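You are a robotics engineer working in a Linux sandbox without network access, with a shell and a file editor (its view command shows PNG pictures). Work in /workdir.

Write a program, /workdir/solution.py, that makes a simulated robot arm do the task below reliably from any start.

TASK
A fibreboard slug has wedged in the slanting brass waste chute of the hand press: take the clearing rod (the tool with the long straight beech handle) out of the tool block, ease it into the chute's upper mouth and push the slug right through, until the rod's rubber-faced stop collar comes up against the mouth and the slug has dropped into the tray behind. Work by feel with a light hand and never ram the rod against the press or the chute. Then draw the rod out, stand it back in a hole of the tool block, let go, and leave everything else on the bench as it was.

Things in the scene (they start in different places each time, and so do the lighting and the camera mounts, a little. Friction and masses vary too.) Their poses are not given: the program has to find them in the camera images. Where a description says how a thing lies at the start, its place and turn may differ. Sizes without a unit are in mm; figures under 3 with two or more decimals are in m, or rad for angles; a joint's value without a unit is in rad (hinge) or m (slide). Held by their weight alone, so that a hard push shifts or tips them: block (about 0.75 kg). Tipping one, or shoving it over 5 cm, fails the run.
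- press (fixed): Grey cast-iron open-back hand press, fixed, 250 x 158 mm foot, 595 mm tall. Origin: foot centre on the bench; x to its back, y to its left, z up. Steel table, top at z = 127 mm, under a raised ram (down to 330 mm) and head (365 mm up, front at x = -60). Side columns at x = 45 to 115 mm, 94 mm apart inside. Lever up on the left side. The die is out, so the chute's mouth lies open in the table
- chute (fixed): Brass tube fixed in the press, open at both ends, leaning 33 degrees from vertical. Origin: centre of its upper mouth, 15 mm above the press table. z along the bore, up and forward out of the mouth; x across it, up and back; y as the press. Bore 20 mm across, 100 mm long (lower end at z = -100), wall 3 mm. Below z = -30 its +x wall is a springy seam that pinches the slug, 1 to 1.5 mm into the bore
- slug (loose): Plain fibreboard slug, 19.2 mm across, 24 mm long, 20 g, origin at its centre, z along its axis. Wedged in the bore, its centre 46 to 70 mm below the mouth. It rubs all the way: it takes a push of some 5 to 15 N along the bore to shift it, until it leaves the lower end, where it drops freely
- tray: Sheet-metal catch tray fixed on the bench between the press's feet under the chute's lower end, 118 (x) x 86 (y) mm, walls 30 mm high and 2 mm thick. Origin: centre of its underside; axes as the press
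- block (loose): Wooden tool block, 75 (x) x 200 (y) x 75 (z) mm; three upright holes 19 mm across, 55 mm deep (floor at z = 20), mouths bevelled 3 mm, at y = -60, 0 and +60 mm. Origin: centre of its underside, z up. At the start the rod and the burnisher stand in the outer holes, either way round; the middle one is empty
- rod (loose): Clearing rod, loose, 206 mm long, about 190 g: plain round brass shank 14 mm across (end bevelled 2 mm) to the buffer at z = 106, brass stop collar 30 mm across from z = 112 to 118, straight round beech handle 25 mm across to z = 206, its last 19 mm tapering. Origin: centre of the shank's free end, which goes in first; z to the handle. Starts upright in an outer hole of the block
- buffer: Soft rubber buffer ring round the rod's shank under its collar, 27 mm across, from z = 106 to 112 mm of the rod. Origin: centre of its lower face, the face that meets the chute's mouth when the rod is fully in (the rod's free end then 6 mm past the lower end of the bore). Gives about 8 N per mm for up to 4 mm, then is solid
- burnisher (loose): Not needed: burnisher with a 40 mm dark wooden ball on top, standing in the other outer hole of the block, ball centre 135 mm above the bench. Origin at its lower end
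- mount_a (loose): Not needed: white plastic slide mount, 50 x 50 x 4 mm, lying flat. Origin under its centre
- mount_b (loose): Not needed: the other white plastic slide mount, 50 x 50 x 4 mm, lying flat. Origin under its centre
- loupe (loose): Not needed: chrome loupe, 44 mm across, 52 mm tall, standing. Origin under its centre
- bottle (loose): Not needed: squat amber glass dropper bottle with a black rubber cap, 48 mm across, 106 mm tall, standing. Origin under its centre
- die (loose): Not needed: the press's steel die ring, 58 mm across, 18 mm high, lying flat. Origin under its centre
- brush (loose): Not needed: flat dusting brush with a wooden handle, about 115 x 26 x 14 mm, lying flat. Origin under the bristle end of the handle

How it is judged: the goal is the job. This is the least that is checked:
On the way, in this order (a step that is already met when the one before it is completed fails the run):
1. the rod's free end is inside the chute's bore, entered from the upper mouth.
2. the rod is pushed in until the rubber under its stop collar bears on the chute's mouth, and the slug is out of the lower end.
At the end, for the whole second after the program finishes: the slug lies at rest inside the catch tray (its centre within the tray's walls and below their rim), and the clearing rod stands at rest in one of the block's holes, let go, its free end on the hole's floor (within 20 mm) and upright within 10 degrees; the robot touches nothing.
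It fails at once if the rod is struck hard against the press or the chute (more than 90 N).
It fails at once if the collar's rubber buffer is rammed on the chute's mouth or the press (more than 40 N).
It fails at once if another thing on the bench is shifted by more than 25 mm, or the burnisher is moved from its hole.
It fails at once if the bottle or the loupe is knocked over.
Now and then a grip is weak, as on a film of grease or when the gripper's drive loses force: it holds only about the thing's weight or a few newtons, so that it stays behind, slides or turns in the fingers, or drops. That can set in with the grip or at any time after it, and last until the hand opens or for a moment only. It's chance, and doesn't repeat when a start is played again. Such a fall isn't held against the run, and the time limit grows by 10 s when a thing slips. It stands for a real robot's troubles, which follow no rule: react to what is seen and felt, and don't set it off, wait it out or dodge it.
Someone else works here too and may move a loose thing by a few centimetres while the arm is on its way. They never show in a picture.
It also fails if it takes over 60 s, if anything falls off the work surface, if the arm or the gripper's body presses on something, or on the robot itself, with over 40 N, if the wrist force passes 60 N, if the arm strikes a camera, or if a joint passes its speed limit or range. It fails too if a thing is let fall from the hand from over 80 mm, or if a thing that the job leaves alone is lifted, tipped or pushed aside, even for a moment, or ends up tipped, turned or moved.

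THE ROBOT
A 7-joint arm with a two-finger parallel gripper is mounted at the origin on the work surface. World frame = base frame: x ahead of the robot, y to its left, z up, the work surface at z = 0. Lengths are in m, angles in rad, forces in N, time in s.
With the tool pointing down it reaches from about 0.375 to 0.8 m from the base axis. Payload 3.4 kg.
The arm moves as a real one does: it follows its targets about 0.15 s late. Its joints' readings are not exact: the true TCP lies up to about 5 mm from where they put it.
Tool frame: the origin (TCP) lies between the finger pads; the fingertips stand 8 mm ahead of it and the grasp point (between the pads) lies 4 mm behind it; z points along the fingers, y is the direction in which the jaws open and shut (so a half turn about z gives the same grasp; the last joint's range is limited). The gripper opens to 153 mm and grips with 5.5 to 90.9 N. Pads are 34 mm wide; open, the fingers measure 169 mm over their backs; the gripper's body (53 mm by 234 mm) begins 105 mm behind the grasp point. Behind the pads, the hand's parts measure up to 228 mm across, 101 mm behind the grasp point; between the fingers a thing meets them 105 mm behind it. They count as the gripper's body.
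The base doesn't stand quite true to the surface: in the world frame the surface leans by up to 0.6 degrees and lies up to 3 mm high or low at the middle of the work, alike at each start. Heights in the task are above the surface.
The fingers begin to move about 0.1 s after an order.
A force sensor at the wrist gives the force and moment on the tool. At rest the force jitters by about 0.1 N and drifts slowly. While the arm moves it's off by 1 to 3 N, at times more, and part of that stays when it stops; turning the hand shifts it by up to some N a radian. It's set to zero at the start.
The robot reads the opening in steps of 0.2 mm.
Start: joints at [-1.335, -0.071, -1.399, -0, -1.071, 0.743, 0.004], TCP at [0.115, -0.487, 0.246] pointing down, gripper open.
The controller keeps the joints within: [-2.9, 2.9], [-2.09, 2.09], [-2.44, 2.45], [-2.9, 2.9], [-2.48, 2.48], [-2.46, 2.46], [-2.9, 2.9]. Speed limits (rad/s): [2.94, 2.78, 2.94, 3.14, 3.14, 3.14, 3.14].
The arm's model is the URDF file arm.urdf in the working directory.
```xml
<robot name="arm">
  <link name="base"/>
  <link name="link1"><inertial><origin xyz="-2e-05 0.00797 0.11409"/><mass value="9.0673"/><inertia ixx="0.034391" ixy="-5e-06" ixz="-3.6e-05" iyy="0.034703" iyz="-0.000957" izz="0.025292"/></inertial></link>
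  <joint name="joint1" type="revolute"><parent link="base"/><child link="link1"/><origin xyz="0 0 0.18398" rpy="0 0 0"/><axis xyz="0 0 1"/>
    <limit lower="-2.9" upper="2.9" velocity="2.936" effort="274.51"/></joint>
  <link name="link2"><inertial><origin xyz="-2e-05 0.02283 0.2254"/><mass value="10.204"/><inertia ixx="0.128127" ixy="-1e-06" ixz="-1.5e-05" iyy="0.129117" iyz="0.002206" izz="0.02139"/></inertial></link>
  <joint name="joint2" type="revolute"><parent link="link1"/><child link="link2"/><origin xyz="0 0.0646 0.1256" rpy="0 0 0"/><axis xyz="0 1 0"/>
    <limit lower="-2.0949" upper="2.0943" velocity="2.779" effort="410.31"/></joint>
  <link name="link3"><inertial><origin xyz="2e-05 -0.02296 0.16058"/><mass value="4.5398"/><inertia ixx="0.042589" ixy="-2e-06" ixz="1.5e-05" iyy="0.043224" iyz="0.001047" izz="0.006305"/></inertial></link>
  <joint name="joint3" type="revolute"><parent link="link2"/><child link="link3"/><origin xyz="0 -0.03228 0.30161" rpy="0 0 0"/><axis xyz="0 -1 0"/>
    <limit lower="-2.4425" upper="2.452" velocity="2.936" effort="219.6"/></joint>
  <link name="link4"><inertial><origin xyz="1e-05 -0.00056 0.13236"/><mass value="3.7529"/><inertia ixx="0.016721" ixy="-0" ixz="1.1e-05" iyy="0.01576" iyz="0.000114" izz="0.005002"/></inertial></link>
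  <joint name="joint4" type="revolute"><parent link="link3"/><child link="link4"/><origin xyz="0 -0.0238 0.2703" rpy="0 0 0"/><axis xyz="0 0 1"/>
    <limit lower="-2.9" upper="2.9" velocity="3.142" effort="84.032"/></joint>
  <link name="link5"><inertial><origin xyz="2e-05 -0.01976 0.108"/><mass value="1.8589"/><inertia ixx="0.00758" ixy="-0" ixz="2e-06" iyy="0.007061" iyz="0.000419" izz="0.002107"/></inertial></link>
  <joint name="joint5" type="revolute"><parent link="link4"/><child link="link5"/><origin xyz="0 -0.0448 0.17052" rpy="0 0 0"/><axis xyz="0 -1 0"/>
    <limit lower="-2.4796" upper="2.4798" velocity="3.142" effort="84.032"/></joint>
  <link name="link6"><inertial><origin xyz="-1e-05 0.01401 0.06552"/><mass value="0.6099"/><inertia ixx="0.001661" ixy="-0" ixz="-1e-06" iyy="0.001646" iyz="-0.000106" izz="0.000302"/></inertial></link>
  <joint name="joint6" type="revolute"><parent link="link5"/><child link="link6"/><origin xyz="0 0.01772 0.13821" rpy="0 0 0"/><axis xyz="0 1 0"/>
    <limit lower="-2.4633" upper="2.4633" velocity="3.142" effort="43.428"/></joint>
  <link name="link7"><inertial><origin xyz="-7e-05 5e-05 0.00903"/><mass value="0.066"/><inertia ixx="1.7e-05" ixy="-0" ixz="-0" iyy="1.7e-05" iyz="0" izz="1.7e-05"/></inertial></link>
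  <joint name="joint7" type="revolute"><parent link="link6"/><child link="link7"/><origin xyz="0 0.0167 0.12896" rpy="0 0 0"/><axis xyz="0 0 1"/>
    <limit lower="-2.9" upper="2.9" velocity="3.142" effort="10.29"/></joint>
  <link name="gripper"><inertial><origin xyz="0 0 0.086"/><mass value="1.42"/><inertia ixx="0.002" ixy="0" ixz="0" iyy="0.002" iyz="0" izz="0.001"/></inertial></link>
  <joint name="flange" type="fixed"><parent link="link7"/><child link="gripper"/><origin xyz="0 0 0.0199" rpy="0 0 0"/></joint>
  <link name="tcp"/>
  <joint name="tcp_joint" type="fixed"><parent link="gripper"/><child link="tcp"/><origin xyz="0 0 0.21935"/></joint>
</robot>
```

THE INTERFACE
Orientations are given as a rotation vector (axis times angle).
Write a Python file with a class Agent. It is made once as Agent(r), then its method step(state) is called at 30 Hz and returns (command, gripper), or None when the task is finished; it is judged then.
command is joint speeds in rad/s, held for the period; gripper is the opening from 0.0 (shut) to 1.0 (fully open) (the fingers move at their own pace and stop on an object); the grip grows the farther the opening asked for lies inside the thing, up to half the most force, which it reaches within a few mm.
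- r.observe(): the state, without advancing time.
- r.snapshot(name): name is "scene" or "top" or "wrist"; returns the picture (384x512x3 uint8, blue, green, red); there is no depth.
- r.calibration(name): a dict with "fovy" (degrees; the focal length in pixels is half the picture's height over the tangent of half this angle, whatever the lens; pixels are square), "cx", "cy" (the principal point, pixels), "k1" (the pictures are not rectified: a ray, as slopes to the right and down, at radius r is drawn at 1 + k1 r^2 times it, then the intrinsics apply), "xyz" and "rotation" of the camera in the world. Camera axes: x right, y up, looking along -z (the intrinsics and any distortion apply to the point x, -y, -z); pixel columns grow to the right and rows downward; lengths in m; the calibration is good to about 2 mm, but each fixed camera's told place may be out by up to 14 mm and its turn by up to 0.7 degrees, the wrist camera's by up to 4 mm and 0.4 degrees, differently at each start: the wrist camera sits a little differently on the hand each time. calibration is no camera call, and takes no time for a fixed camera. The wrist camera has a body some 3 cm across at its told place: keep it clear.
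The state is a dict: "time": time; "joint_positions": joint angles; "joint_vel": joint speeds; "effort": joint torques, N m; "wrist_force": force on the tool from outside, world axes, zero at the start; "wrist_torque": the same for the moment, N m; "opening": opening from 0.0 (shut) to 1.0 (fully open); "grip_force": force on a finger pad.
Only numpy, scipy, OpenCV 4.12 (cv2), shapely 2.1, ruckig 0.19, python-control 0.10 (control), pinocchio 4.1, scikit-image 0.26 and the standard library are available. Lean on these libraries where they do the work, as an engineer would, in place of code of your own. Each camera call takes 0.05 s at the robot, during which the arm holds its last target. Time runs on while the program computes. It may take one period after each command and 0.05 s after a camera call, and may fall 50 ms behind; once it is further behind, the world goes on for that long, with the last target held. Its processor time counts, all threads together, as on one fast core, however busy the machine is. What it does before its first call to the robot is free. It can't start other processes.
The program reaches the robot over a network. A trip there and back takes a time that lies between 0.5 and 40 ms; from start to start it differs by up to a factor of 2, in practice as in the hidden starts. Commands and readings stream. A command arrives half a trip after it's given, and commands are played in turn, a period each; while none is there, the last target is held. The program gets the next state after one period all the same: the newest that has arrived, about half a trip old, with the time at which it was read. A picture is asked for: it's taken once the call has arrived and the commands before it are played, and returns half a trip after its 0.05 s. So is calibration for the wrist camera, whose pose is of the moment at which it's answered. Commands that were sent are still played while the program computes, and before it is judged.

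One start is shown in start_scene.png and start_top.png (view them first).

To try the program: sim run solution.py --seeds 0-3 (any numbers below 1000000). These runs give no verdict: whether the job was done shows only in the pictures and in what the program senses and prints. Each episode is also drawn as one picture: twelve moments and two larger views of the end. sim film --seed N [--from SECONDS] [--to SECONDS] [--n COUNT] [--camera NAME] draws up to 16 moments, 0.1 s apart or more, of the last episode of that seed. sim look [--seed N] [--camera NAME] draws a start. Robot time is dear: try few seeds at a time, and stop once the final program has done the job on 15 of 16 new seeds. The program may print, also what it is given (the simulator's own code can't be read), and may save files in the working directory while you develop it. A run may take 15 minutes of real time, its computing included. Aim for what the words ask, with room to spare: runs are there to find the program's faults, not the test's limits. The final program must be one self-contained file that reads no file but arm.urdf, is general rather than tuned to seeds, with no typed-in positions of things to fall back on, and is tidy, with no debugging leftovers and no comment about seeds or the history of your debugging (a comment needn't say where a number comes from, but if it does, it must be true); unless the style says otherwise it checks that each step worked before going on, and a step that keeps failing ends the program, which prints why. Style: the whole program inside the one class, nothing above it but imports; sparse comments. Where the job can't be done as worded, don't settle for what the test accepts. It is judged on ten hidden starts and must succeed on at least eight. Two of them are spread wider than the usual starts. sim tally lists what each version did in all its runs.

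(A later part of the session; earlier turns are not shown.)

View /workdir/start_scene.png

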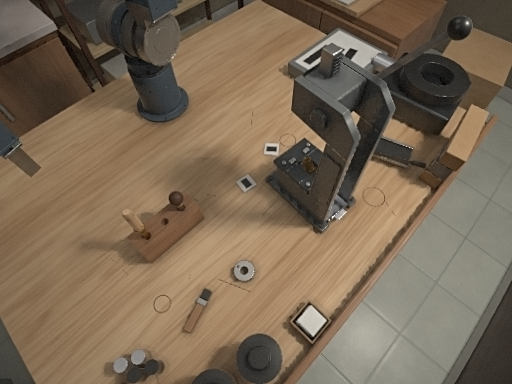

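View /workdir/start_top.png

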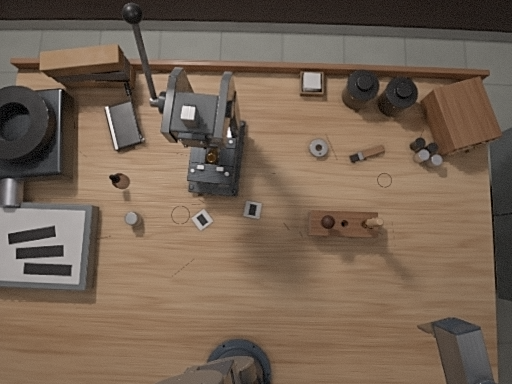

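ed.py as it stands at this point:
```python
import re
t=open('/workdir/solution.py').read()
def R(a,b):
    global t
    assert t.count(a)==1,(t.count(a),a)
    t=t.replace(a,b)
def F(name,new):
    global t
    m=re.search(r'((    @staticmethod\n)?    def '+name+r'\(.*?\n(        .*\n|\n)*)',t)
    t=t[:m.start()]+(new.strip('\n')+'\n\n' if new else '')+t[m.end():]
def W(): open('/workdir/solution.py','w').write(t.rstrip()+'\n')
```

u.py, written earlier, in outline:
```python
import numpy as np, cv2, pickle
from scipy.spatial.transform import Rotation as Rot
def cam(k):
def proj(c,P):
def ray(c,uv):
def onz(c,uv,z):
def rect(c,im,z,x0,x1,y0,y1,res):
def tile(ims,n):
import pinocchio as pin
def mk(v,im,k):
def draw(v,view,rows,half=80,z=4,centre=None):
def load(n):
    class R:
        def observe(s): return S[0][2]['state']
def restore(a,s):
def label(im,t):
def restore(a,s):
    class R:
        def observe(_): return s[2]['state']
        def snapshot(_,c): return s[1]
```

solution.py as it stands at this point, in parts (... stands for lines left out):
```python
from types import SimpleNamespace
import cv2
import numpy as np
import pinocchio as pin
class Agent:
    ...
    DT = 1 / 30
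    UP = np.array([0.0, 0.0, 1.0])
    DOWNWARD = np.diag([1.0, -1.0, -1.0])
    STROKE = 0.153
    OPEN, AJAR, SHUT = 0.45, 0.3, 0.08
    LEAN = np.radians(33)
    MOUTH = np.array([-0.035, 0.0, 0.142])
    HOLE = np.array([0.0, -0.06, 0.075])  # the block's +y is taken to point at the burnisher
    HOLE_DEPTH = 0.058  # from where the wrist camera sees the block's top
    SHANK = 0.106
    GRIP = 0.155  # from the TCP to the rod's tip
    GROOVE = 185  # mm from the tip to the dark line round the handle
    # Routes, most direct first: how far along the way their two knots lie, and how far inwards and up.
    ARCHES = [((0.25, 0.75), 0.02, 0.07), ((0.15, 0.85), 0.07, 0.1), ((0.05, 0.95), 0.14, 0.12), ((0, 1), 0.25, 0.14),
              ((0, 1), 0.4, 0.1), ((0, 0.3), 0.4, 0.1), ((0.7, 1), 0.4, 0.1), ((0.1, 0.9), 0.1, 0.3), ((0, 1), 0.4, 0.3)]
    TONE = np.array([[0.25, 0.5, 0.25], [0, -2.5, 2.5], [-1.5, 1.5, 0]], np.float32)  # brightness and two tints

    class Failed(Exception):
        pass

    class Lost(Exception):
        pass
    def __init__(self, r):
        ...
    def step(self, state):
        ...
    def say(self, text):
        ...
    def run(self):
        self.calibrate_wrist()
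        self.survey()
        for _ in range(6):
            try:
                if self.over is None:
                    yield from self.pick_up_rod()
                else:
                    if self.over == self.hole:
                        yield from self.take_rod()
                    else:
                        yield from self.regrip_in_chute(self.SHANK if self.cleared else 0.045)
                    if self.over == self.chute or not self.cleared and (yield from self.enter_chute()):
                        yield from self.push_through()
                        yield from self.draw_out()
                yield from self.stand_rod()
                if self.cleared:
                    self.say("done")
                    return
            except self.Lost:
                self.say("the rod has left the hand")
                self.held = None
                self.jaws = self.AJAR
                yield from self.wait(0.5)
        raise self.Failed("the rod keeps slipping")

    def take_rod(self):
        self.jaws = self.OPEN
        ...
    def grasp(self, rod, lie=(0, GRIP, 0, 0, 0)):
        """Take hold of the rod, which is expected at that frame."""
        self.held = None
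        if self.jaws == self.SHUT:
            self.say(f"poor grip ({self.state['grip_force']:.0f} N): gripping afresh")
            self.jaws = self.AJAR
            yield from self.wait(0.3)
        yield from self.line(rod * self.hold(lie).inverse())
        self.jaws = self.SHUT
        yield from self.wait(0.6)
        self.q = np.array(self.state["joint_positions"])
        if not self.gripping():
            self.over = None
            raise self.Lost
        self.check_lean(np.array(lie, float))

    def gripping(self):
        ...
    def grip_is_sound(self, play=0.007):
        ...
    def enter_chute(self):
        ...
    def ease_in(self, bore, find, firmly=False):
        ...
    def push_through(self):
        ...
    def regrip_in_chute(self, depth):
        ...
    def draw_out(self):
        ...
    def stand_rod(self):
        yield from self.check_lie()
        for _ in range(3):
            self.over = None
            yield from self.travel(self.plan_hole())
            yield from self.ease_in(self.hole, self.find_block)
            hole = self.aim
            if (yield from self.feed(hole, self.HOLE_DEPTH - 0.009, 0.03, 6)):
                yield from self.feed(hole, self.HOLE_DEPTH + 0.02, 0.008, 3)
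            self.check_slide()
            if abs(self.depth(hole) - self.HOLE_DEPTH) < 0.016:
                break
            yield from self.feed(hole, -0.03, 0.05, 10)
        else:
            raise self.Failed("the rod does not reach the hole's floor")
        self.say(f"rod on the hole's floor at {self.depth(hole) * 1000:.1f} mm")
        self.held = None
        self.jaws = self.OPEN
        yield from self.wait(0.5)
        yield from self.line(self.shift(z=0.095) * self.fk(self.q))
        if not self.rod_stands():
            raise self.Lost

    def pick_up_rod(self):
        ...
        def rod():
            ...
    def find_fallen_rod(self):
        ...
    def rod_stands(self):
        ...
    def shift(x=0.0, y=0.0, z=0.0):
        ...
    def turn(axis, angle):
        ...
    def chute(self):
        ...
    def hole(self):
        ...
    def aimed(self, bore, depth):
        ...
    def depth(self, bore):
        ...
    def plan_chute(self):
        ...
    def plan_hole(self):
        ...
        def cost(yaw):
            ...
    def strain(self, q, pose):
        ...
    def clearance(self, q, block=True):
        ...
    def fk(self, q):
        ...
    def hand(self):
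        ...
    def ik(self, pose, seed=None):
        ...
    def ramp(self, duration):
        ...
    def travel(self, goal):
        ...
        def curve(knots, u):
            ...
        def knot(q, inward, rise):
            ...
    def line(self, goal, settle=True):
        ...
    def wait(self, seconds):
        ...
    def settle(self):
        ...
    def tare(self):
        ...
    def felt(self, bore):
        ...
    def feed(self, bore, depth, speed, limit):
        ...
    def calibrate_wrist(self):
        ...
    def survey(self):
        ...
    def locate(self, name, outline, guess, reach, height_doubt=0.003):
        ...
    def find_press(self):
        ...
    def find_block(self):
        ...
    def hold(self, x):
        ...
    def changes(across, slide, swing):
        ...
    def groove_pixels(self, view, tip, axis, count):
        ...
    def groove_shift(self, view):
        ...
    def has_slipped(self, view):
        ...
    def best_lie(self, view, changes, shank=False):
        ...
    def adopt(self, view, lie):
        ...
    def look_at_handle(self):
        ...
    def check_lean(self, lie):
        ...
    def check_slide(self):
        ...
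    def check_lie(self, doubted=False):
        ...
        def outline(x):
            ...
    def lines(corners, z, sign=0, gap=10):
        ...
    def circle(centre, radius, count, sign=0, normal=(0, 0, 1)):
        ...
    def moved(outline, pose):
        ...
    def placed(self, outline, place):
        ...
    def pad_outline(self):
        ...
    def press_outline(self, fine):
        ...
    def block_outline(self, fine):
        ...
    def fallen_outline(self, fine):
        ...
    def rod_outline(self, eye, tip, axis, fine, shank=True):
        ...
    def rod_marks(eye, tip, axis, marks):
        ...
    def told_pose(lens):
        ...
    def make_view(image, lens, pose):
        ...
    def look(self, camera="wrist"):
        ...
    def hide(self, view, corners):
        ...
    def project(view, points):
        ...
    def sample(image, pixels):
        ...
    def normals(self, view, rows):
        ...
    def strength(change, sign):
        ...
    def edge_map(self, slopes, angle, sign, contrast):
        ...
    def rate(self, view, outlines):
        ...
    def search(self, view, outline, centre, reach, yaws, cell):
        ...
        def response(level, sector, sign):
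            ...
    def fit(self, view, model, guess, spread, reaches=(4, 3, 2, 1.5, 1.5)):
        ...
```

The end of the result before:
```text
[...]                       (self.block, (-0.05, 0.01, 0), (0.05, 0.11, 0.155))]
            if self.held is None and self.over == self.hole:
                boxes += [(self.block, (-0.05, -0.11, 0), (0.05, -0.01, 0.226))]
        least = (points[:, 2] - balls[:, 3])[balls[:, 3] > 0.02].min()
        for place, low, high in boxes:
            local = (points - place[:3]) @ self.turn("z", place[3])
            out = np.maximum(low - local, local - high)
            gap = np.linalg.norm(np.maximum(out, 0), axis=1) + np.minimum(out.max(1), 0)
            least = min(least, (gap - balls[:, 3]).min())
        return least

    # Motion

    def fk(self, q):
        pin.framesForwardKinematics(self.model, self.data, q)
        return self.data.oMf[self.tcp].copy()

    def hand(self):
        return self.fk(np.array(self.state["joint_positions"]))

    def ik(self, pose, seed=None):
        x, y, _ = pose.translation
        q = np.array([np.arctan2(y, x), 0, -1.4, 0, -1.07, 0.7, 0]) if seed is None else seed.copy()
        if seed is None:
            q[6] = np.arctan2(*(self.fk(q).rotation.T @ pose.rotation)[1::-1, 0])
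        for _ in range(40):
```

```bash
cd /workdir; python - <<'E'
from ed import *
F('take_rod','''
    def take_rod(self):
        self.jaws = self.OPEN
        yield from self.travel(self.plan_hole())
        self.find_block()
        yield from self.follow_block()
        for _ in range(4):
            if (yield from self.grasp(self.hole() * self.shift(z=self.HOLE_DEPTH))):
                if (yield from self.lift_out()):
                    return
            elif not (yield from self.follow_block()):
                self.over = None
                raise self.Lost
        raise self.Failed("the rod stays behind in the block")

    def follow_block(self):
        """Hover open-handed just above the rod until the block is seen to stay put; True if it had moved."""
        self.jaws = self.OPEN
        for moves in range(4):
            before = self.hole()
            yield from self.line(before * self.shift(z=-0.175))
            self.find_block()
            if np.linalg.norm(self.hole().translation[:2] - before.translation[:2]) < 0.008:
                return moves > 0
        raise self.Failed("the block does not stay in one place")

    def lift_out(self):
        for rise in (0.03, 0.065):
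            yield from self.line(self.shift(z=rise) * self.fk(self.q), settle=False)
            yield from self.wait(0.1)
            self.check_slide()
            if not self.grip_is_sound():
                yield from self.settle()
                yield from self.tare()
                yield from self.feed(self.hole(), self.HOLE_DEPTH - 0.005, 0.04, 5)
                return False
        return True
''')
R('''"""Take hold of the rod, which is expected at that frame."""''','''"""Take hold of the rod, which is expected at that frame; False if the fingers meet nothing."""''')
R('''            self.over = None
            raise self.Lost
        self.check_lean(np.array(lie, float))
''','''            return False
        self.check_lean(np.array(lie, float))
        return True
''')
R('''        yield from self.grasp(self.chute() * sunk * self.shift(z=depth))
''','''        if not (yield from self.grasp(self.chute() * sunk * self.shift(z=depth))):
            self.over = None
            raise self.Lost
''')
R('''        yield from self.grasp(rod(), lie)
''','''        if not (yield from self.grasp(rod(), lie)):
            raise self.Lost
''')
R("self.chute(), -0.035, 0.09, 25","self.chute(), -0.06, 0.11, 25")
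R("np.sqrt(12 * length)","np.sqrt(10 * length)")
F('run','''
    def run(self):
        self.calibrate_wrist()
        self.survey()
        for _ in range(6):
            try:
                if self.over is None:
                    yield from self.pick_up_rod()
                elif self.over == self.chute:
                    yield from self.regrip_in_chute(self.SHANK if self.cleared else 0.045)
                else:
                    yield from self.take_rod()
                    if not self.cleared:
                        yield from self.enter_chute()
                if self.over == self.chute:
                    yield from self.push_through()
                    yield from self.draw_out()
                yield from self.stand_rod()
                if self.cleared:
                    self.say("done")
                    return
            except self.Lost:
                self.say("the rod has left the hand")
                self.held = None
                self.jaws = self.AJAR
                yield from self.wait(0.3)
        raise self.Failed("the rod keeps slipping")
''')
R("        return (yield from self.ease_in(self.chute, self.find_press, firmly=True))","        yield from self.ease_in(self.chute, self.find_press, firmly=True)")
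R('"""True once the tip is inside the bore, False if a firm grip is wanted and the rod has slipped."""','"""Feel the tip into a bore, unless a firm grip is wanted and the rod has slipped."""')
R('''grip afresh")
                return False''','''grip afresh")
                return''')
R('''bore, self.held
                return True''','''bore, self.held
                return''')
W()
E
(for s in $(seq 36 75); do sim look --seed $s --camera top >/tmp/o; cp $(cut -d' ' -f2 /tmp/o) d/look_top_$s.png; done)
cat > a16.py <<'E'
from u import *
for n in '21380 39805 01609 04020 88660 98710'.split():
    a,L,S=load(n); r=[]
    for i in (3,4):
        restore(a,S[i]); a.block=S[5][2]['block']; rate=type(a).rate; a.rate=lambda *x:(r.append(round(float(rate(a,*x).max()),2)),rate(a,*x))[1]
        for y in (-.06,0): a.HOLE=np.array([0,y,.075]); a.rod_stands()
    print(n,r)
k=pickle.load(open('d/cal0.pkl','rb'))['top']; M=[]
for i in range(76):
    w=mk(a,cv2.imread(f'd/look_top_{i}.png'),k); y=np.radians(np.arange(-60,61,4))
    P=lambda:a.search(w,a.press_outline(False),(.68,0),(.2,.36),np.radians(np.arange(-48,49,4)),.003)
    B=lambda:a.search(w,a.block_outline(False),(.5,-.15),(.26,.5),np.r_[y,y+np.pi],.003)
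    p,s=P(); b,t=B(); f=a.search(w,a.block_outline(False),b,(.02,.02),b[3]+np.pi+np.array([-.07,0,.07]),.003)[1]
    for pl,z in ((p,.1),(b,.075)): a.hide(w,a.placed(a.circle((-30*(z>.08),0,z*1e3),110,12),pl)[:,:3])
    M.append([s,s-P()[1],t,t-B()[1],t-f,*p[[0,1,3]],*b[:2]])
print(np.percentile(M,[0,5,50,100],axis=0), np.argmin(M,0))
E
python a16.py
```

```text
21380 [0.39, 0.44, 0.4, 0.44]
39805 [0.45, 0.5, 0.46, 0.47]
01609 [0.38, 0.48, 0.4, 0.42]
04020 [0.39, 0.39, 0.32, 0.41]
88660 [0.39, 0.29, 0.4, 0.29]
98710 [0.38, 0.44, 0.48, 0.39]
[[ 0.4033  0.0875  0.4216  0.1301  0.0239  0.596  -0.111  -0.3491  0.353  -0.438 ]
 [ 0.4301  0.1184  0.4808  0.1592  0.0402  0.6162 -0.057  -0.2793  0.3845 -0.408 ]
 [ 0.4982  0.1847  0.5623  0.2455  0.0734  0.6845  0.0555 -0.0698  0.476  -0.2955]
 [ 0.6016  0.2816  0.6754  0.3681  0.1197  0.749   0.222   0.2793  0.617  -0.138 ]] [10 10 71 20  1 29 27 23 52 11]
```

```bash
cd /workdir; python - <<'E'
from ed import *
F('rod_stands','''
    def rod_stands(self):
        """Whether the handle's beech, which is less red than the block, shows above the hole at some lean."""
        view, foot = self.look(), self.hole().act(self.HOLE_DEPTH * self.UP)
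        redness = np.log(view.light[..., 2] / view.light[..., 1])
        top = self.placed(np.vstack([self.lines([(x, -30), (x, 30)], 75, 0, 3) for x in (-25, 25)]), self.block)
        lean = np.linspace(-0.06, 0.06, 5)
        axis = np.stack(np.meshgrid(lean, lean, -1.0), -1).reshape(-1, 3)
        marks = [(z, 12.5, angle, 0, 0) for z in range(124, 150, 4) for angle in (-0.6, 0, 0.6)]
        handle, block = (np.median(self.sample(redness, self.project(view, rows[..., :3])), 1).min()
                         for rows in (self.rod_marks(view.eye, foot, axis, marks), top[None]))
        self.rt = block - handle
        return block - handle > 0.04
''')
W()
E
cat > a17.py <<'E'
from u import *
for n in '21380 39805 01609 04020 88660 98710 19785 28724 11565 0 2'.split():
    a,L,S=load(n); r=[]
    for i,s in enumerate(S):
        if s[0]=='wrist' and s[2]['held'] is None and s[2]['block'] is not None and i>2:
            restore(a,s); a.block=S[min(i+1,len(S)-1)][2]['block']
            if np.linalg.norm((a.hand().translation-a.hole().translation)[:2])>.03 or a.hand().translation[2]<.24: continue
            x=[]
            for y in (-.06,0): a.HOLE=np.array([0,y,.075]); a.rod_stands(); x.append(round(float(a.rt),2))
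            del a.HOLE; r.append(x)
    print(n,r)
E
python a17.py
```

```text
21380 [[0.08, 0.05], [0.08, 0.04]]
39805 [[0.06, 0.09], [0.06, 0.1]]
01609 [[0.07, 0.03], [0.08, 0.03], [0.08, 0.05]]
04020 [[0.03, 0.04], [0.03, 0.06], [0.05, 0.09], [0.04, 0.01], [0.05, 0.01], [0.05, 0.02]]
88660 [[0.11, 0.02], [0.12, 0.02], [0.11, 0.02]]
98710 [[0.01, 0.04], [-0.01, 0.03], [0.01, 0.04]]
19785 [[0.03, 0.02], [0.04, 0.04]]
28724 [[0.06, 0.09], [0.05, 0.1], [0.03, 0.1], [0.06, 0.08], [0.06, 0.09]]
11565 [[0.01, 0.03], [-0.01, 0.02], [0.0, 0.05]]
0 [[0.06, 0.01]]
2 [[0.09, 0.04]]
```

```bash
cd /workdir; python - <<'E'
from ed import *
F('rod_stands','')
R('''        yield from self.wait(0.5)
        yield from self.line(self.shift(z=0.095) * self.fk(self.q))
        if not self.rod_stands():
            raise self.Lost
''','''        yield from self.wait(0.6)
        if self.state["opening"] < self.AJAR or self.state["grip_force"] > 3:
            raise self.Failed("the fingers do not let go of the rod")
        yield from self.line(self.shift(z=0.095) * self.fk(self.q))
''')
W()
E
sed -i '/def rod_stands/,+1d' tail.txt; awk 'length>120{print FILENAME":"FNR": "length}' solution.py; sed -n '/# Motion/,$p' solution.py
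```

```text
solution.py:29: 121
solution.py:557: 121
solution.py:641: 129
solution.py:713: 121
solution.py:809: 122
    # Motion

    def fk(self, q):
        pin.framesForwardKinematics(self.model, self.data, q)
        return self.data.oMf[self.tcp].copy()

    def hand(self):
        return self.fk(np.array(self.state["joint_positions"]))

    def ik(self, pose, seed=None):
        x, y, _ = pose.translation
        q = np.array([np.arctan2(y, x), 0, -1.4, 0, -1.07, 0.7, 0]) if seed is None else seed.copy()
        if seed is None:
            q[6] = np.arctan2(*(self.fk(q).rotation.T @ pose.rotation)[1::-1, 0])
        for _ in range(40):
            now = self.fk(q)
            # The spare joint is tied to the elbow, so that both straighten at long reach.
            bend = np.tanh(q[2] / 0.6)
            error = np.r_[pose.translation - now.translation, pin.log3(pose.rotation @ now.rotation.T),
                          1.1 * bend - q[4]]
            if abs(error).max() < 1e-5:
                break
            jac = np.vstack([pin.computeFrameJacobian(self.model, self.data, q, self.tcp, pin.LOCAL_WORLD_ALIGNED),
                             [0, 0, -1.1 / 0.6 * (1 - bend ** 2), 0, 1, 0, 0]])
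            move = np.linalg.solve(jac.T @ jac + 1e-5 * np.eye(7), jac.T @ error)
            q += move / max(1, abs(move).max() / 0.3)
            q[2] = min(q[2], -0.03)
        if seed is None:
            q[6] = (q[6] + np.pi) % (2 * np.pi) - np.pi
        return q

    def ramp(self, duration):
        u = np.linspace(0, 1, int(duration / self.DT) + 2)[1:]
        return u ** 3 * (10 - 15 * u + 6 * u ** 2)

    def travel(self, goal):
        """Arch over to the goal in joint space, drawn in towards the base as far as clearance demands."""
        def curve(knots, u):
            return np.stack([(1 - u) ** 3, 3 * u * (1 - u) ** 2, 3 * u ** 2 * (1 - u), u ** 3], 1) @ knots

        def knot(q, inward, rise):
            pose = self.fk(q)
            radius = np.hypot(*pose.translation[:2])
            scale = np.clip(radius - inward, min(radius, 0.42 - 0.3 * inward), 0.62) / radius
            return self.ik(pin.SE3(pose.rotation, pose.translation * [scale, scale, 1] + rise * self.UP), q)

        start, best = self.q, (-np.inf, None)
        wanted = min(0.04, self.clearance(start) - 0.003, self.clearance(goal) - 0.003)
        for shares, inward, rise in self.ARCHES:
            knots = np.array([start, *(knot(start + s * (goal - start), inward, rise) for s in shares), goal])
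            knots[1:3] = np.clip(knots[1:3], self.model.lowerPositionLimit + 0.1, self.model.upperPositionLimit - 0.1)
            gap = min(self.clearance(q) for q in curve(knots, np.linspace(0.04, 0.96, 16)))
            if gap > best[0]:
                best = (gap, knots)
            if gap >= wanted:
                break
        if best[0] < min(wanted, 0.005):
            raise self.Failed("no clear way for the arm")
        path = curve(best[1], self.ramp(1.0))
        speed = abs(np.diff(path, axis=0)).max(0) / self.DT / (0.75 * self.model.velocityLimit)
        surge = abs(np.diff(path, 2, axis=0)).max(0) / self.DT ** 2 / [3, 3, 3, 5, 5, 5, 8]
        yield from curve(best[1], self.ramp(max(speed.max(), np.sqrt(surge.max()))))
        yield from self.settle()

    def line(self, goal, settle=True):
        start = self.fk(self.q)
        move, spin = goal.translation - start.translation, pin.log3(goal.rotation @ start.rotation.T)
        length = np.linalg.norm(move) + 0.35 * np.linalg.norm(spin)
        for u in self.ramp(max(0.2, np.sqrt(10 * length))):
            yield self.ik(pin.SE3(pin.exp3(u * spin) @ start.rotation, start.translation + u * move), self.q)
        if settle:
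            yield from self.settle()

    def wait(self, seconds):
        for _ in range(round(seconds / self.DT)):
            yield self.q

    def settle(self):
        yield from self.wait(0.15)
        for _ in range(8):
            before = self.hand().translation
            yield from self.wait(0.1)
            if np.linalg.norm(self.hand().translation - before) < 0.0005:
                break

    def tare(self):
        readings = []
        for _ in range(4):
            yield self.q
            readings.append(self.state["wrist_force"])
        self.zero = np.mean(readings, 0)

    def felt(self, bore):
        return bore.rotation.T @ (self.state["wrist_force"] - self.zero)

    def feed(self, bore, depth, speed, limit):
        """Slide the rod along a bore, yielding sideways; False if the resistance reaches the limit first."""
        rod = bore.actInv(self.fk(self.q) * self.held)
        tip, pace, self.resistance = rod.translation.copy(), 0.0, 0.0
        way = np.sign(depth - tip[2])
        while way * (depth - tip[2]) > 1e-6 and self.resistance < limit:
            force = self.felt(bore)
            side = np.linalg.norm(force[:2])
            if side > 2:
                tip[:2] += force[:2] / side * min(0.0006 * (side - 2), 0.006) * self.DT
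            self.resistance = max(self.resistance, -way * force[2])
            pace = min(speed, pace + 0.25 * self.DT)
            tip[2] += way * min(pace * self.DT, abs(depth - tip[2]))
            if self.resistance >= limit:
                tip[2] = self.depth(bore)
            yield self.ik(bore * pin.SE3(rod.rotation, tip) * self.held.inverse(), self.q)
        return self.resistance < limit

    # Finding things

    def calibrate_wrist(self):
        """Correct the camera's told place on the hand by where it sees the finger pads."""
        self.lens = self.r.calibration("wrist")
        self.mount = self.hand().actInv(self.told_pose(self.lens))
        pads = self.pad_outline()
        offset, share = self.fit(self.look("hand"), lambda x: self.moved(pads, self.shift(*x)),
                                 np.zeros(3), [0.004] * 3, (7, 5, 3, 2, 1.5))
        if share > 0.5:
            self.mount = self.shift(*-offset) * self.mount

    def survey(self):
        self.first_views = {camera: self.look(camera) for camera in ("top", "scene")}
        view = self.first_views["top"]
        self.press, press_score = self.search(view, self.press_outline(False), (0.68, 0.0), (0.2, 0.36),
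                                              np.radians(np.arange(-48, 49, 4)), 0.003)
        yaws = np.radians(np.arange(-60, 61, 4))
        self.block, block_score = self.search(view, self.block_outline(False), (0.5, -0.15), (0.26, 0.5),
                                              np.r_[yaws, yaws + np.pi], 0.003)
        if min(press_score, block_score) < 0.25:
            raise self.Failed("the top camera does not show the press and the block")
        self.at_chute = self.plan_chute()

    def locate(self, name, outline, guess, reach, height_doubt=0.003):
        rows = outline(True)
        for _ in range(3):
            view = self.look()
            yaws = guess[3] + np.arange(-reach, reach + 1e-6, 0.005) * 7
            rough, _ = self.search(view, outline(False), guess, (reach, reach), yaws, 0.002)
            rough[2] = guess[2]
            place, share = self.fit(view, lambda x: self.placed(rows, x), rough, [0.01, 0.01, height_doubt, 0.1])
            if share > 0.5:
                return place
            reach += 0.03
        raise self.Failed(f"the wrist camera does not show the {name}")

    def find_press(self):
        self.press = self.locate("press", self.press_outline, self.press, 0.05)

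    def find_block(self):
        self.block = self.locate("block", self.block_outline, self.block, 0.07, 0.003 if self.held is None else 0.0005)

    def hold(self, x):
        """The rod's frame in the tool's, from its offset across the pads, reach and swing, and two small errors."""
        across, reach, swing, aside, skew = x
        return pin.SE3(self.turn("y", -swing) @ self.turn("x", skew), np.array([across, aside, 0])) * self.shift(z=reach)

    @staticmethod
    def changes(across, slide, swing):
        """Every combination of these changes of a hold, given in mm, mm and degrees."""
        grid = np.meshgrid(across, slide, swing, 0, 0)
        return np.stack(grid, -1).reshape(-1, 5) * [0.001, 0.001, np.pi / 180, 0, 0]

    def groove_pixels(self, view, tip, axis, count):
        marks = [(self.GROOVE, 12.5, angle, 0, 0) for angle in np.linspace(-0.9, 0.9, count)]
        return self.project(view, self.rod_marks(view.eye, tip, axis, marks)[..., :3])

    def groove_shift(self, view):
        """How many pixels the handle's dark groove is from where it should be; infinite if it is not near."""
        arc = self.groove_pixels(view, self.held.translation, self.held.rotation[:, 2], 25)
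        steps = np.arange(-6, 6.01, 0.125)
        shade = np.log(self.sample(view.light, arc[:, None] + steps[:, None] * [0, 1])).mean((0, 2))
        darkness = (shade[:-32] + shade[32:]) / 2 - shade[16:-16]
        return steps[16 + darkness.argmax()] if darkness.max() > 0.03 else np.inf

    def has_slipped(self, view):
        return not np.isclose(self.groove_shift(view), self.groove, atol=1.2)

    def best_lie(self, view, changes, shank=False):
        across, reach, swing, _, _ = (self.lie + changes).T
        axis = np.c_[-np.sin(swing), np.zeros_like(swing), np.cos(swing)]
        tip = np.outer(across, [1, 0, 0]) + reach[:, None] * axis
        end_on = np.linalg.norm(np.cross(axis, view.eye - tip), axis=1) < 0.025
        on_taper = self.state["opening"] * self.STROKE < 0.023
        keep = (reach > (0.19 if on_taper else 0.124)) & (reach < 0.222) & (abs(across) < 0.025) & ~end_on
        keep |= ~changes.any(1)
        doubt = np.tanh(abs(changes[:, :3]) / [0.005, 0.015, 0.1]) @ [0.04, 0.02, 0.02]
        tip, axis = tip[keep], axis[keep]
        groove = self.groove_pixels(view, tip, axis, 9)
        shade = np.log(view.light).mean(2)
        line = np.minimum(np.roll(shade, 2, 0), np.roll(shade, -2, 0)) - shade
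        line = np.where(view.clear, cv2.dilate(np.clip(line / 0.06, 0, 1), np.ones((3, 1))), 0.5)
        scores = (self.rate(view, self.rod_outline(view.eye, tip, axis, False, shank)) - doubt[keep]
                  + 0.2 * self.sample(line, groove).mean(1))
        return self.lie + changes[keep][scores.argmax()]

    def adopt(self, view, lie):
        self.lie, self.held = lie, self.hold(lie)
        self.groove = self.groove_shift(view)

    def look_at_handle(self):
        """A view of the rod without the mouth of the bore that it is in, which looks much like its rims."""
        view = self.look("hand")
        if self.over is not None:
            rims = np.vstack([self.circle((0, 0, z), 15, 12) for z in (0, 60)])
            self.hide(view, self.moved(rims, self.hand().actInv(self.over()))[:, :3])
        return view

    def check_lean(self, lie):
        """Start afresh from a lie whose tip is known, and see how the rod leans about that tip."""
        self.lie = lie
        changes = self.changes(np.arange(-16, 16.1, 0.5), 0, 0)
        changes[:, 2] = changes[:, 0] / self.GRIP
        view = self.look_at_handle()
        self.adopt(view, self.best_lie(view, changes))
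        self.as_grasped = self.held

    def check_slide(self):
        """Inside a bore the rod can slide lengthwise in the fingers; in the chute it can also tip over the lip."""
        view = self.look_at_handle()
        if self.has_slipped(view):
            changes = self.changes(np.arange(-22, 9) if self.over == self.chute else 0, np.arange(-70, 71), 0)
            changes[:, 2] = 0.85 * changes[:, 0] / max(self.lie[1] - self.depth(self.over()), 0.08)
            self.adopt(view, self.best_lie(view, changes))

    def check_lie(self, doubted=False):
        """If the rod has moved in the fingers, measure it against three backgrounds, which cancel."""
        view = self.look("hand")
        if not (doubted or self.has_slipped(view)):
            return
        start, pictures = self.fk(self.q), [view.light]
        for x, y in ((-0.024, 0.016), (-0.024, -0.016)):
            yield from self.line(self.shift(z=0.02) * start * self.shift(x, y), settle=False)
            yield from self.wait(0.1)
            pictures.append(self.look("hand").light)
        view.light = np.median(pictures, 0)
        swung = self.changes(np.arange(-16, 13, 2), np.arange(-30, 67, 3), np.r_[-50:-9:2, 10:51:2])
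        if abs(self.lie[2]) < 0.17:
            swung = swung[swung[:, 2] > 0]  # the camera's side is the lower one
        guess = self.best_lie(view, np.vstack([self.changes((-3, 0, 3), np.arange(-60, 61, 2), np.arange(-9, 10)), swung]), True)

        def outline(x):
            rod = self.hold(x)
            return self.rod_outline(view.eye, rod.translation, rod.rotation[:, 2], True)

        lie, _ = self.fit(view, outline, guess * [1, 1, 1, 0, 0], [0.001, 0.003, 0.008, 0.001, 0.004], (2, 1.5, 1.5))
        self.adopt(view, lie)
        yield from self.settle()

    # Outlines: rows of point, tangent and sign (+1 if the left is the brighter side, -1 if darker, 0 if either).
    # Their shapes are given in mm.

    @staticmethod
    def lines(corners, z, sign=0, gap=10):
        rows = []
        for a, b in zip(np.array(corners[:-1], float), np.array(corners[1:], float)):
            length = np.linalg.norm(b - a)
            count = max(1, round(length / gap))
            rows += [[*(a + (b - a) * (i + 0.5) / count) / 1000, z / 1000, *(b - a) / length, 0, sign]
                     for i in range(count)]
        return np.array(rows)

    @staticmethod
    def circle(centre, radius, count, sign=0, normal=(0, 0, 1)):
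        normal = np.array(normal) / np.linalg.norm(normal)
        u = np.cross([0, 1, 0], normal)
        u /= np.linalg.norm(u)
        angle = np.linspace(0, 2 * np.pi, count, endpoint=False)[:, None]
        out = np.cos(angle) * u + np.sin(angle) * np.cross(normal, u)
        return np.c_[(np.array(centre) + radius * out) / 1000, np.cross(normal, out), np.full(count, sign)]

    @staticmethod
    def moved(outline, pose):
        return np.c_[outline[:, :3] @ pose.rotation.T + pose.translation, outline[:, 3:6] @ pose.rotation.T,
                     outline[:, 6]]

    def placed(self, outline, place):
        return self.moved(outline, pin.SE3(self.turn("z", place[3]), np.array(place[:3], float)))

    def pad_outline(self):
        rows = []
        for side in (-1, 1):
            y = side * self.state["opening"] * self.STROKE * 500
            rows += [[x, y, 6, 1, 0, 0, 0] for x in np.linspace(-12, 13, 10)]
            for z in np.linspace(-22, 4, 10):
                rows += [[15.5, y, z, 0, 0, 1, 0], [-16, y + side * 3, z, 0, 0, 1, 0]]
        return np.array(rows) / [1000, 1000, 1000, 1, 1, 1, 1]

    def press_outline(self, fine):
        gap = 5 if fine else 12
        bore = [-np.sin(self.LEAN), 0, np.cos(self.LEAN)]
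        parts = [self.lines([(30, y), (-103, y)], 127, 0, gap) for y in (-64.5, 64.5)]
        parts += [self.lines([(-85, y), (-120, y)], 16, 0, gap) for y in (-78.4, 78.4)]
        parts += [self.lines([(-124.4, 72), (-124.4, -72)], 0, -1, gap),
                  self.circle(self.MOUTH * 1000, 13, 24 if fine else 8, 1, bore)]
        parts += [self.circle((x, y, 133), 5.7, 8 if fine else 4, 1) for x in (-75.7, 20.6) for y in (-50.3, 50.3)]
        parts += [self.circle(self.MOUTH * 1000, 10, 24, -1, bore) if fine
                  else self.lines([(-105, 65), (-105, -65)], 127, 0, gap)]
        return np.vstack(parts)

    def block_outline(self, fine):
        corners = [(37.5, -100), (37.5, 100), (-37.5, 100), (-37.5, -100), (37.5, -100)]
        parts = [self.lines(corners, 75, 0, 5 if fine else 15), self.circle((0, 0, 72), 9.5, 12, -1)]
        if not fine:
            parts += [self.circle((0, 60, 135), 20, 12, -1)]
        return np.vstack(parts)

    def fallen_outline(self, fine):
        gap = 4 if fine else 9
        parts = [self.lines([(-108, y), (-6, y)], 10, 0, gap) for y in (-7, 7)]
        parts += [self.lines([(10, y), (84, y)], 18, 0, gap) for y in (-12.5, 12.5)]
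        parts += [self.lines([(x, -y), (x, y)], z, 0, gap / 2) for x, y, z in ((-110, 6, 10), (-3, 13, 18), (96, 8, 18))]
        return np.vstack(parts)

    def rod_outline(self, eye, tip, axis, fine, shank=True):
        arc = np.linspace(-1, 1, 9 if fine else 5)
        rims = [(1.5, 6.8, 0), (115, 14.8, 0), (118, 12.5, 0), (206, 7.8, 0),
                (self.GROOVE - 1, 12.85, 1), (self.GROOVE + 1, 12.15, -1)]
        marks = [(z, radius, angle, 0, sign) for z, radius, sign in rims for angle in arc]
        marks += [(206, 7.8, np.pi + angle, 0, 0) for angle in arc]
        sides = [(z, 7) for z in range(6, 50, 6)] + [(z, 12.5) for z in range(122, 187, 10)] if fine else [(15, 7)]
        marks += [(z, radius, angle, 1, 0) for z, radius in sides for angle in (-1.45, 1.45)]
        return self.rod_marks(eye, tip, axis, [mark for mark in marks if shank or mark[0] > 106])

    @staticmethod
    def rod_marks(eye, tip, axis, marks):
        """Outline rows at (z, radius, angle from the eye's side, lengthwise, sign), for one rod or many."""
        z, radius, angle, lengthwise, sign = np.array(marks).T[..., None]
        tip, axis = tip[..., None, :], axis[..., None, :]
        aside = np.cross(axis, eye - tip)
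        aside /= np.linalg.norm(aside, axis=-1, keepdims=True)
        facing = np.cross(aside, axis)
        points = tip + (radius * (np.cos(angle) * facing + np.sin(angle) * aside) - z * axis) / 1000
        tangents = np.where(lengthwise, axis, np.cos(angle) * aside - np.sin(angle) * facing)
        return np.concatenate([points, tangents, np.broadcast_to(sign, points[..., :1].shape)], -1)

    # Pictures

    @staticmethod
    def told_pose(lens):
        return pin.SE3(pin.exp3(np.array(lens["rotation"], float)), np.array(lens["xyz"], float))

    @staticmethod
    def make_view(image, lens, pose):
        return SimpleNamespace(light=cv2.GaussianBlur(image.astype(np.float32) + 12, (0, 0), 0.6),
                               clear=np.pad(np.ones(np.subtract(image.shape[:2], 4), np.float32), 2),
                               focal=image.shape[0] / 2 / np.tan(np.radians(lens["fovy"]) / 2),
                               centre=np.array([lens["cx"], lens["cy"]]), k1=lens["k1"],
                               eye=pose.translation.copy(), axes=pose.rotation.copy())

    def look(self, camera="wrist"):
        """A picture with its geometry; "hand" is the wrist camera in the tool's frame, for looking at the rod."""
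        if camera in ("top", "scene"):
            lens = self.r.calibration(camera)
            return self.make_view(self.r.snapshot(camera), lens, self.told_pose(lens))
        view = self.make_view(self.r.snapshot("wrist"), self.lens, self.mount)
        self.state = self.r.observe()
        view.clear[int(self.project(view, np.array([0.038, 0, 0]))[1]):] = 0
        if camera == "hand":
            return view
        half = self.state["opening"] * self.STROKE / 2
        solids = [[(x, side * (half + y), z) for x in (-0.019, 0.019) for y in (-0.002, 0.013) for z in (0.01, -0.1)]
                  for side in (-1, 1)]
        if self.held is not None:
            solids += [[self.held.act(np.array([x, y, -z])) for x in (-r, r) for y in (-r, r) for z in ends]
                       for r, ends in ((0.009, (0, 0.11)), (0.016, (0.11, 0.206)))]
        for corners in solids:
            self.hide(view, np.array(corners))
        pose = self.hand() * self.mount
        view.eye, view.axes = pose.translation.copy(), pose.rotation.copy()
        return view

    def hide(self, view, corners):
        pixels = self.project(view, corners)
        if abs(pixels).max() < 2000:
            cv2.fillConvexPoly(view.clear, cv2.convexHull(np.round(pixels).astype(np.int32)), 0)

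    @staticmethod
    def project(view, points):
        local = (points - view.eye) @ view.axes
        slope = local[..., :2] * [1, -1] / np.maximum(-local[..., 2:], 1e-3)
        return view.centre + view.focal * slope * (1 + view.k1 * (slope ** 2).sum(-1, keepdims=True))

    @staticmethod
    def sample(image, pixels):
        return cv2.remap(image, pixels.astype(np.float32), None, cv2.INTER_LINEAR, borderMode=cv2.BORDER_REPLICATE)

    def normals(self, view, rows):
        pixels = self.project(view, rows[..., :3])
        along = self.project(view, rows[..., :3] + 1e-4 * rows[..., 3:6]) - pixels
        return pixels, along[..., ::-1] * [1, -1] / (np.linalg.norm(along, axis=-1, keepdims=True) + 1e-12)

    @staticmethod
    def strength(change, sign):
        size = np.sqrt(np.einsum("...c,...c", change, change))
        return size * (change[..., 0] * sign >= 0)

    def edge_map(self, slopes, angle, sign, contrast):
        """How clearly, from 0 to 1, each pixel lies on an edge whose normal points at that angle."""
        c, s = np.cos(angle), np.sin(angle)
        across, along = (cv2.addWeighted(slopes[0], a, slopes[1], b, 0) for a, b in ((c, s), (-s, c)))
        edge = np.maximum(self.strength(across, sign) - self.strength(along, 0), 0)
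        return cv2.GaussianBlur(edge / (edge + contrast), (0, 0), 0.6)

    def rate(self, view, outlines):
        """How well each of many outlines lies on the picture's edges."""
        pixels, normal = self.normals(view, outlines)
        column, row = np.moveaxis(np.clip(np.round(pixels), 0, np.subtract(view.clear.shape[::-1], 1)).astype(int), -1, 0)
        window = np.s_[:row.max() + 1, column.min():column.max() + 1]
        tone = cv2.transform(np.log(view.light[window]), self.TONE)
        slopes = [cv2.Sobel(tone, -1, *d, scale=1 / 8) for d in ((1, 0), (0, 1))]
        maps = [self.edge_map(slopes, k * np.pi / 8, 1, 0.03) for k in range(16)]
        maps = np.where(view.clear[window], maps + [maps[k] + maps[k + 8] for k in range(8)], 0.2)
        sector, sign = np.round(np.arctan2(normal[..., 1], normal[..., 0]) * 8 / np.pi).astype(int), outlines[..., 6]
        layer = np.where(sign == 0, 16 + sector % 8, (sector + 8 * (sign < 0)) % 16)
        return maps[layer, row, column - column.min()].mean(-1)

    def search(self, view, outline, centre, reach, yaws, cell):
        """The best place on the bench for an outline within reach of centre, and its score."""
        rim = int(np.linalg.norm(outline[:, :2], axis=1).max() / cell) + 2
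        nx, ny = (int(r / cell) for r in reach)
        grid = np.zeros((2 * (nx + rim) + 1, 2 * (ny + rim) + 1, 3))
        grid[..., 0] = centre[0] + cell * np.arange(-nx - rim, nx + rim + 1)[:, None]
        grid[..., 1] = centre[1] + cell * np.arange(-ny - rim, ny + rim + 1)
        levels = np.round(outline[:, 2] / 0.005).astype(int)
        tone, slopes, clear, maps = cv2.transform(np.log(view.light), self.TONE), {}, {}, {}
        for level in set(levels):
            pixels = self.project(view, grid + level * 0.005 * self.UP)
            flat, clear[level] = self.sample(tone, pixels), self.sample(view.clear, pixels) > 0.99
            slopes[level] = [cv2.Sobel(flat, -1, *d, scale=1 / 8) for d in ((0, 1), (1, 0))]

        def response(level, sector, sign):
            if (level, sector, sign) not in maps:
                edges = self.edge_map(slopes[level], (sector + 4) * np.pi / 8, sign, 0.05)
                maps[level, sector, sign] = np.where(clear[level], edges, 0.2)
            return maps[level, sector, sign]

        best = (-1, None)
        for yaw in yaws:
            rows = self.placed(outline, np.array([0, 0, 0, yaw]))
            sectors = np.round(np.arctan2(rows[:, 4], rows[:, 3]) * 8 / np.pi).astype(int) % np.where(rows[:, 6], 16, 8)
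            total = np.zeros((2 * nx + 1, 2 * ny + 1), np.float32)
            for (i, j), *key in zip(np.round(rows[:, :2] / cell).astype(int) + rim, levels, sectors, rows[:, 6]):
                total += response(*key)[i:i + 2 * nx + 1, j:j + 2 * ny + 1]
            _, peak, _, (j, i) = cv2.minMaxLoc(total)
            if peak > best[0]:
                best = (peak, np.r_[grid[i + rim, j + rim], yaw])
        return best[1], best[0] / len(outline)

    def fit(self, view, model, guess, spread, reaches=(4, 3, 2, 1.5, 1.5)):
        """Pull a model's outline onto the picture's edges; gives its parameters and the share that matched."""
        x, spread = np.array(guess, float), np.array(spread)
        for reach in reaches:
            rows = model(x)
            pixels, normal = self.normals(view, rows)
            steps = np.arange(-reach - 1, reach + 1.01, 0.5)
            profile = self.sample(view.light, pixels[:, None] + steps[:, None] * normal[:, None])
            profile = profile / profile.mean(1, keepdims=True) @ self.TONE.T
            edge = self.strength(profile[:, 2:] - profile[:, :-2], rows[:, 6:])
            left, mid, right = edge[:, :-2], edge[:, 1:-1], edge[:, 2:]
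            peaks = mid * (mid >= left) * (mid > right)
            pick = np.arange(len(rows)), (peaks * np.exp(-0.5 * (steps[2:-2] / reach) ** 2)).argmax(1)
            offset = (steps[2:-2] + 0.25 * (right - left) / np.maximum(2 * mid - left - right, 1e-6))[pick]
            seen = self.sample(view.clear, pixels[None])[0] > 0.99
            trust = np.clip(peaks[pick] / 0.04 - 0.5, 0, 1) * seen
            offset = np.where(trust > 0, offset, 0)
            jac = np.stack([((self.project(view, model(x + 0.01 * d)[:, :3]) - pixels) * normal).sum(1) * 100
                            for d in np.diag(spread)], 1)
            move = np.zeros(len(x))
            for _ in range(4):
                weight = trust / (1 + ((offset - jac @ move) / (0.35 * reach)) ** 2) ** 2
                move = np.linalg.solve((jac.T * weight) @ jac + np.eye(len(x)),
                                       (jac.T * weight) @ offset + (guess - x) / spread)
            x += move * spread
        return x, np.sum(trust * (abs(offset - jac @ move) < 0.8)) / max(seen.sum(), 0.6 * len(seen))
```

```bash
cd /workdir; python - <<'E'
from ed import *
import ed
R(" ((0.1, 0.9), 0.1, 0.3), ((0, 1), 0.4, 0.3)]","\n              ((0.1, 0.9), 0.1, 0.3), ((0, 1), 0.4, 0.3)]")
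F('hold','''
    def hold(self, lie):
        """The rod's frame in the tool's. A lie is its offset across the pads, reach, swing and two small errors."""
        across, reach, swing, aside, skew = lie
        pivot = pin.SE3(self.turn("y", -swing) @ self.turn("x", skew), np.array([across, aside, 0.0]))
        return pivot * self.shift(z=reach)
''')
R("changes of a hold","changes of a lie")
R("        guess = self.best_lie(view, np.vstack([self.changes((-3, 0, 3), np.arange(-60, 61, 2), np.arange(-9, 10)), swung]), True)","        slid = self.changes((-3, 0, 3), np.arange(-60, 61, 2), np.arange(-9, 10))\n        guess = self.best_lie(view, np.vstack([slid, swung]), shank=True)")
R("        parts += [self.lines([(x, -y), (x, y)], z, 0, gap / 2) for x, y, z in ((-110, 6, 10), (-3, 13, 18), (96, 8, 18))]","        ends = [(-110, 6, 10), (-3, 13, 18), (96, 8, 18)]\n        parts += [self.lines([(x, -y), (x, y)], z, 0, gap / 2) for x, y, z in ends]")
R("        column, row = np.moveaxis(np.clip(np.round(pixels), 0, np.subtract(view.clear.shape[::-1], 1)).astype(int), -1, 0)","        last = np.subtract(view.clear.shape[::-1], 1)\n        column, row = np.moveaxis(np.clip(np.round(pixels), 0, last).astype(int), -1, 0)")
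R("            if share > 0.5:\n                return place","            if share > 0.45:\n                return place")
W()
E
sim run solution.py --seeds 1000-1007 | grep -v drawn
```

```text
seed 1000: ran (33.12 s, 0.33 s of it while the program computed)
  peaks (forces smoothed over 0.04 s; joint_speed as a share of its limit): {'wrist_N': 14.71, 'joint_speed': 0.75}
  printed:
     19.0 s  collar on the mouth at 108.3 mm with 14 N
     30.0 s  rod on the hole's floor at 57.0 mm
     31.8 s  done
seed 1001: ran (34.18 s, 0.34 s of it while the program computed)
  peaks (forces smoothed over 0.04 s; joint_speed as a share of its limit): {'wrist_N': 13.38, 'joint_speed': 0.75}
  printed:
     19.5 s  collar on the mouth at 106.2 mm with 13 N
     30.9 s  rod on the hole's floor at 56.9 mm
     32.9 s  done
seed 1002: ran (33.16 s, 0.64 s of it while the program computed)
  peaks (forces smoothed over 0.04 s; joint_speed as a share of its limit): {'wrist_N': 14.09, 'joint_speed': 0.72}
  printed:
     19.6 s  collar on the mouth at 100.8 mm with 14 N
     29.9 s  rod on the hole's floor at 56.0 mm
     31.9 s  done
seed 1003: ran (31.38 s, 0.39 s of it while the program computed)
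  peaks (forces smoothed over 0.04 s; joint_speed as a share of its limit): {'wrist_N': 16.19, 'joint_speed': 0.72}
  printed:
     17.9 s  collar on the mouth at 106.2 mm with 15 N
     28.1 s  rod on the hole's floor at 56.1 mm
     30.1 s  done
seed 1004: ran (33.77 s, 0.4 s of it while the program computed)
  peaks (forces smoothed over 0.04 s; joint_speed as a share of its limit): {'wrist_N': 15.18, 'joint_speed': 0.75}
  printed:
     20.1 s  collar on the mouth at 109.1 mm with 15 N
     30.5 s  rod on the hole's floor at 56.9 mm
     32.5 s  done
seed 1005: ran (36.73 s, 0.36 s of it while the program computed)
  peaks (forces smoothed over 0.04 s; joint_speed as a share of its limit): {'wrist_N': 13.48, 'joint_speed': 0.74}
  printed:
     21.3 s  collar on the mouth at 108.7 mm with 13 N
     33.5 s  rod on the hole's floor at 56.9 mm
     35.4 s  done
seed 1006: ran (61.78 s, 0.6 s of it while the program computed)
  peaks (forces smoothed over 0.04 s; joint_speed as a share of its limit): {'wrist_N': 15.97, 'joint_speed': 0.74}
  printed:
     13.5 s  the tip met the rim at -3 mm
     16.0 s  poor grip (45 N): back to the block to grip afresh
     26.2 s  rod on the hole's floor at 56.7 mm
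     47.4 s  collar on the mouth at 108.2 mm with 16 N
     58.5 s  rod on the hole's floor at 58.1 mm
     60.5 s  done
seed 1007: ran (41.88 s, 0.69 s of it while the program computed)
  peaks (forces smoothed over 0.04 s; joint_speed as a share of its limit): {'wrist_N': 13.56, 'joint_speed': 0.74}
  printed:
     14.2 s  the tip met the rim at 3 mm
     26.3 s  collar on the mouth at 108.6 mm with 13 N
     38.6 s  rod on the hole's floor at 58.9 mm
     40.6 s  done
8 run
```

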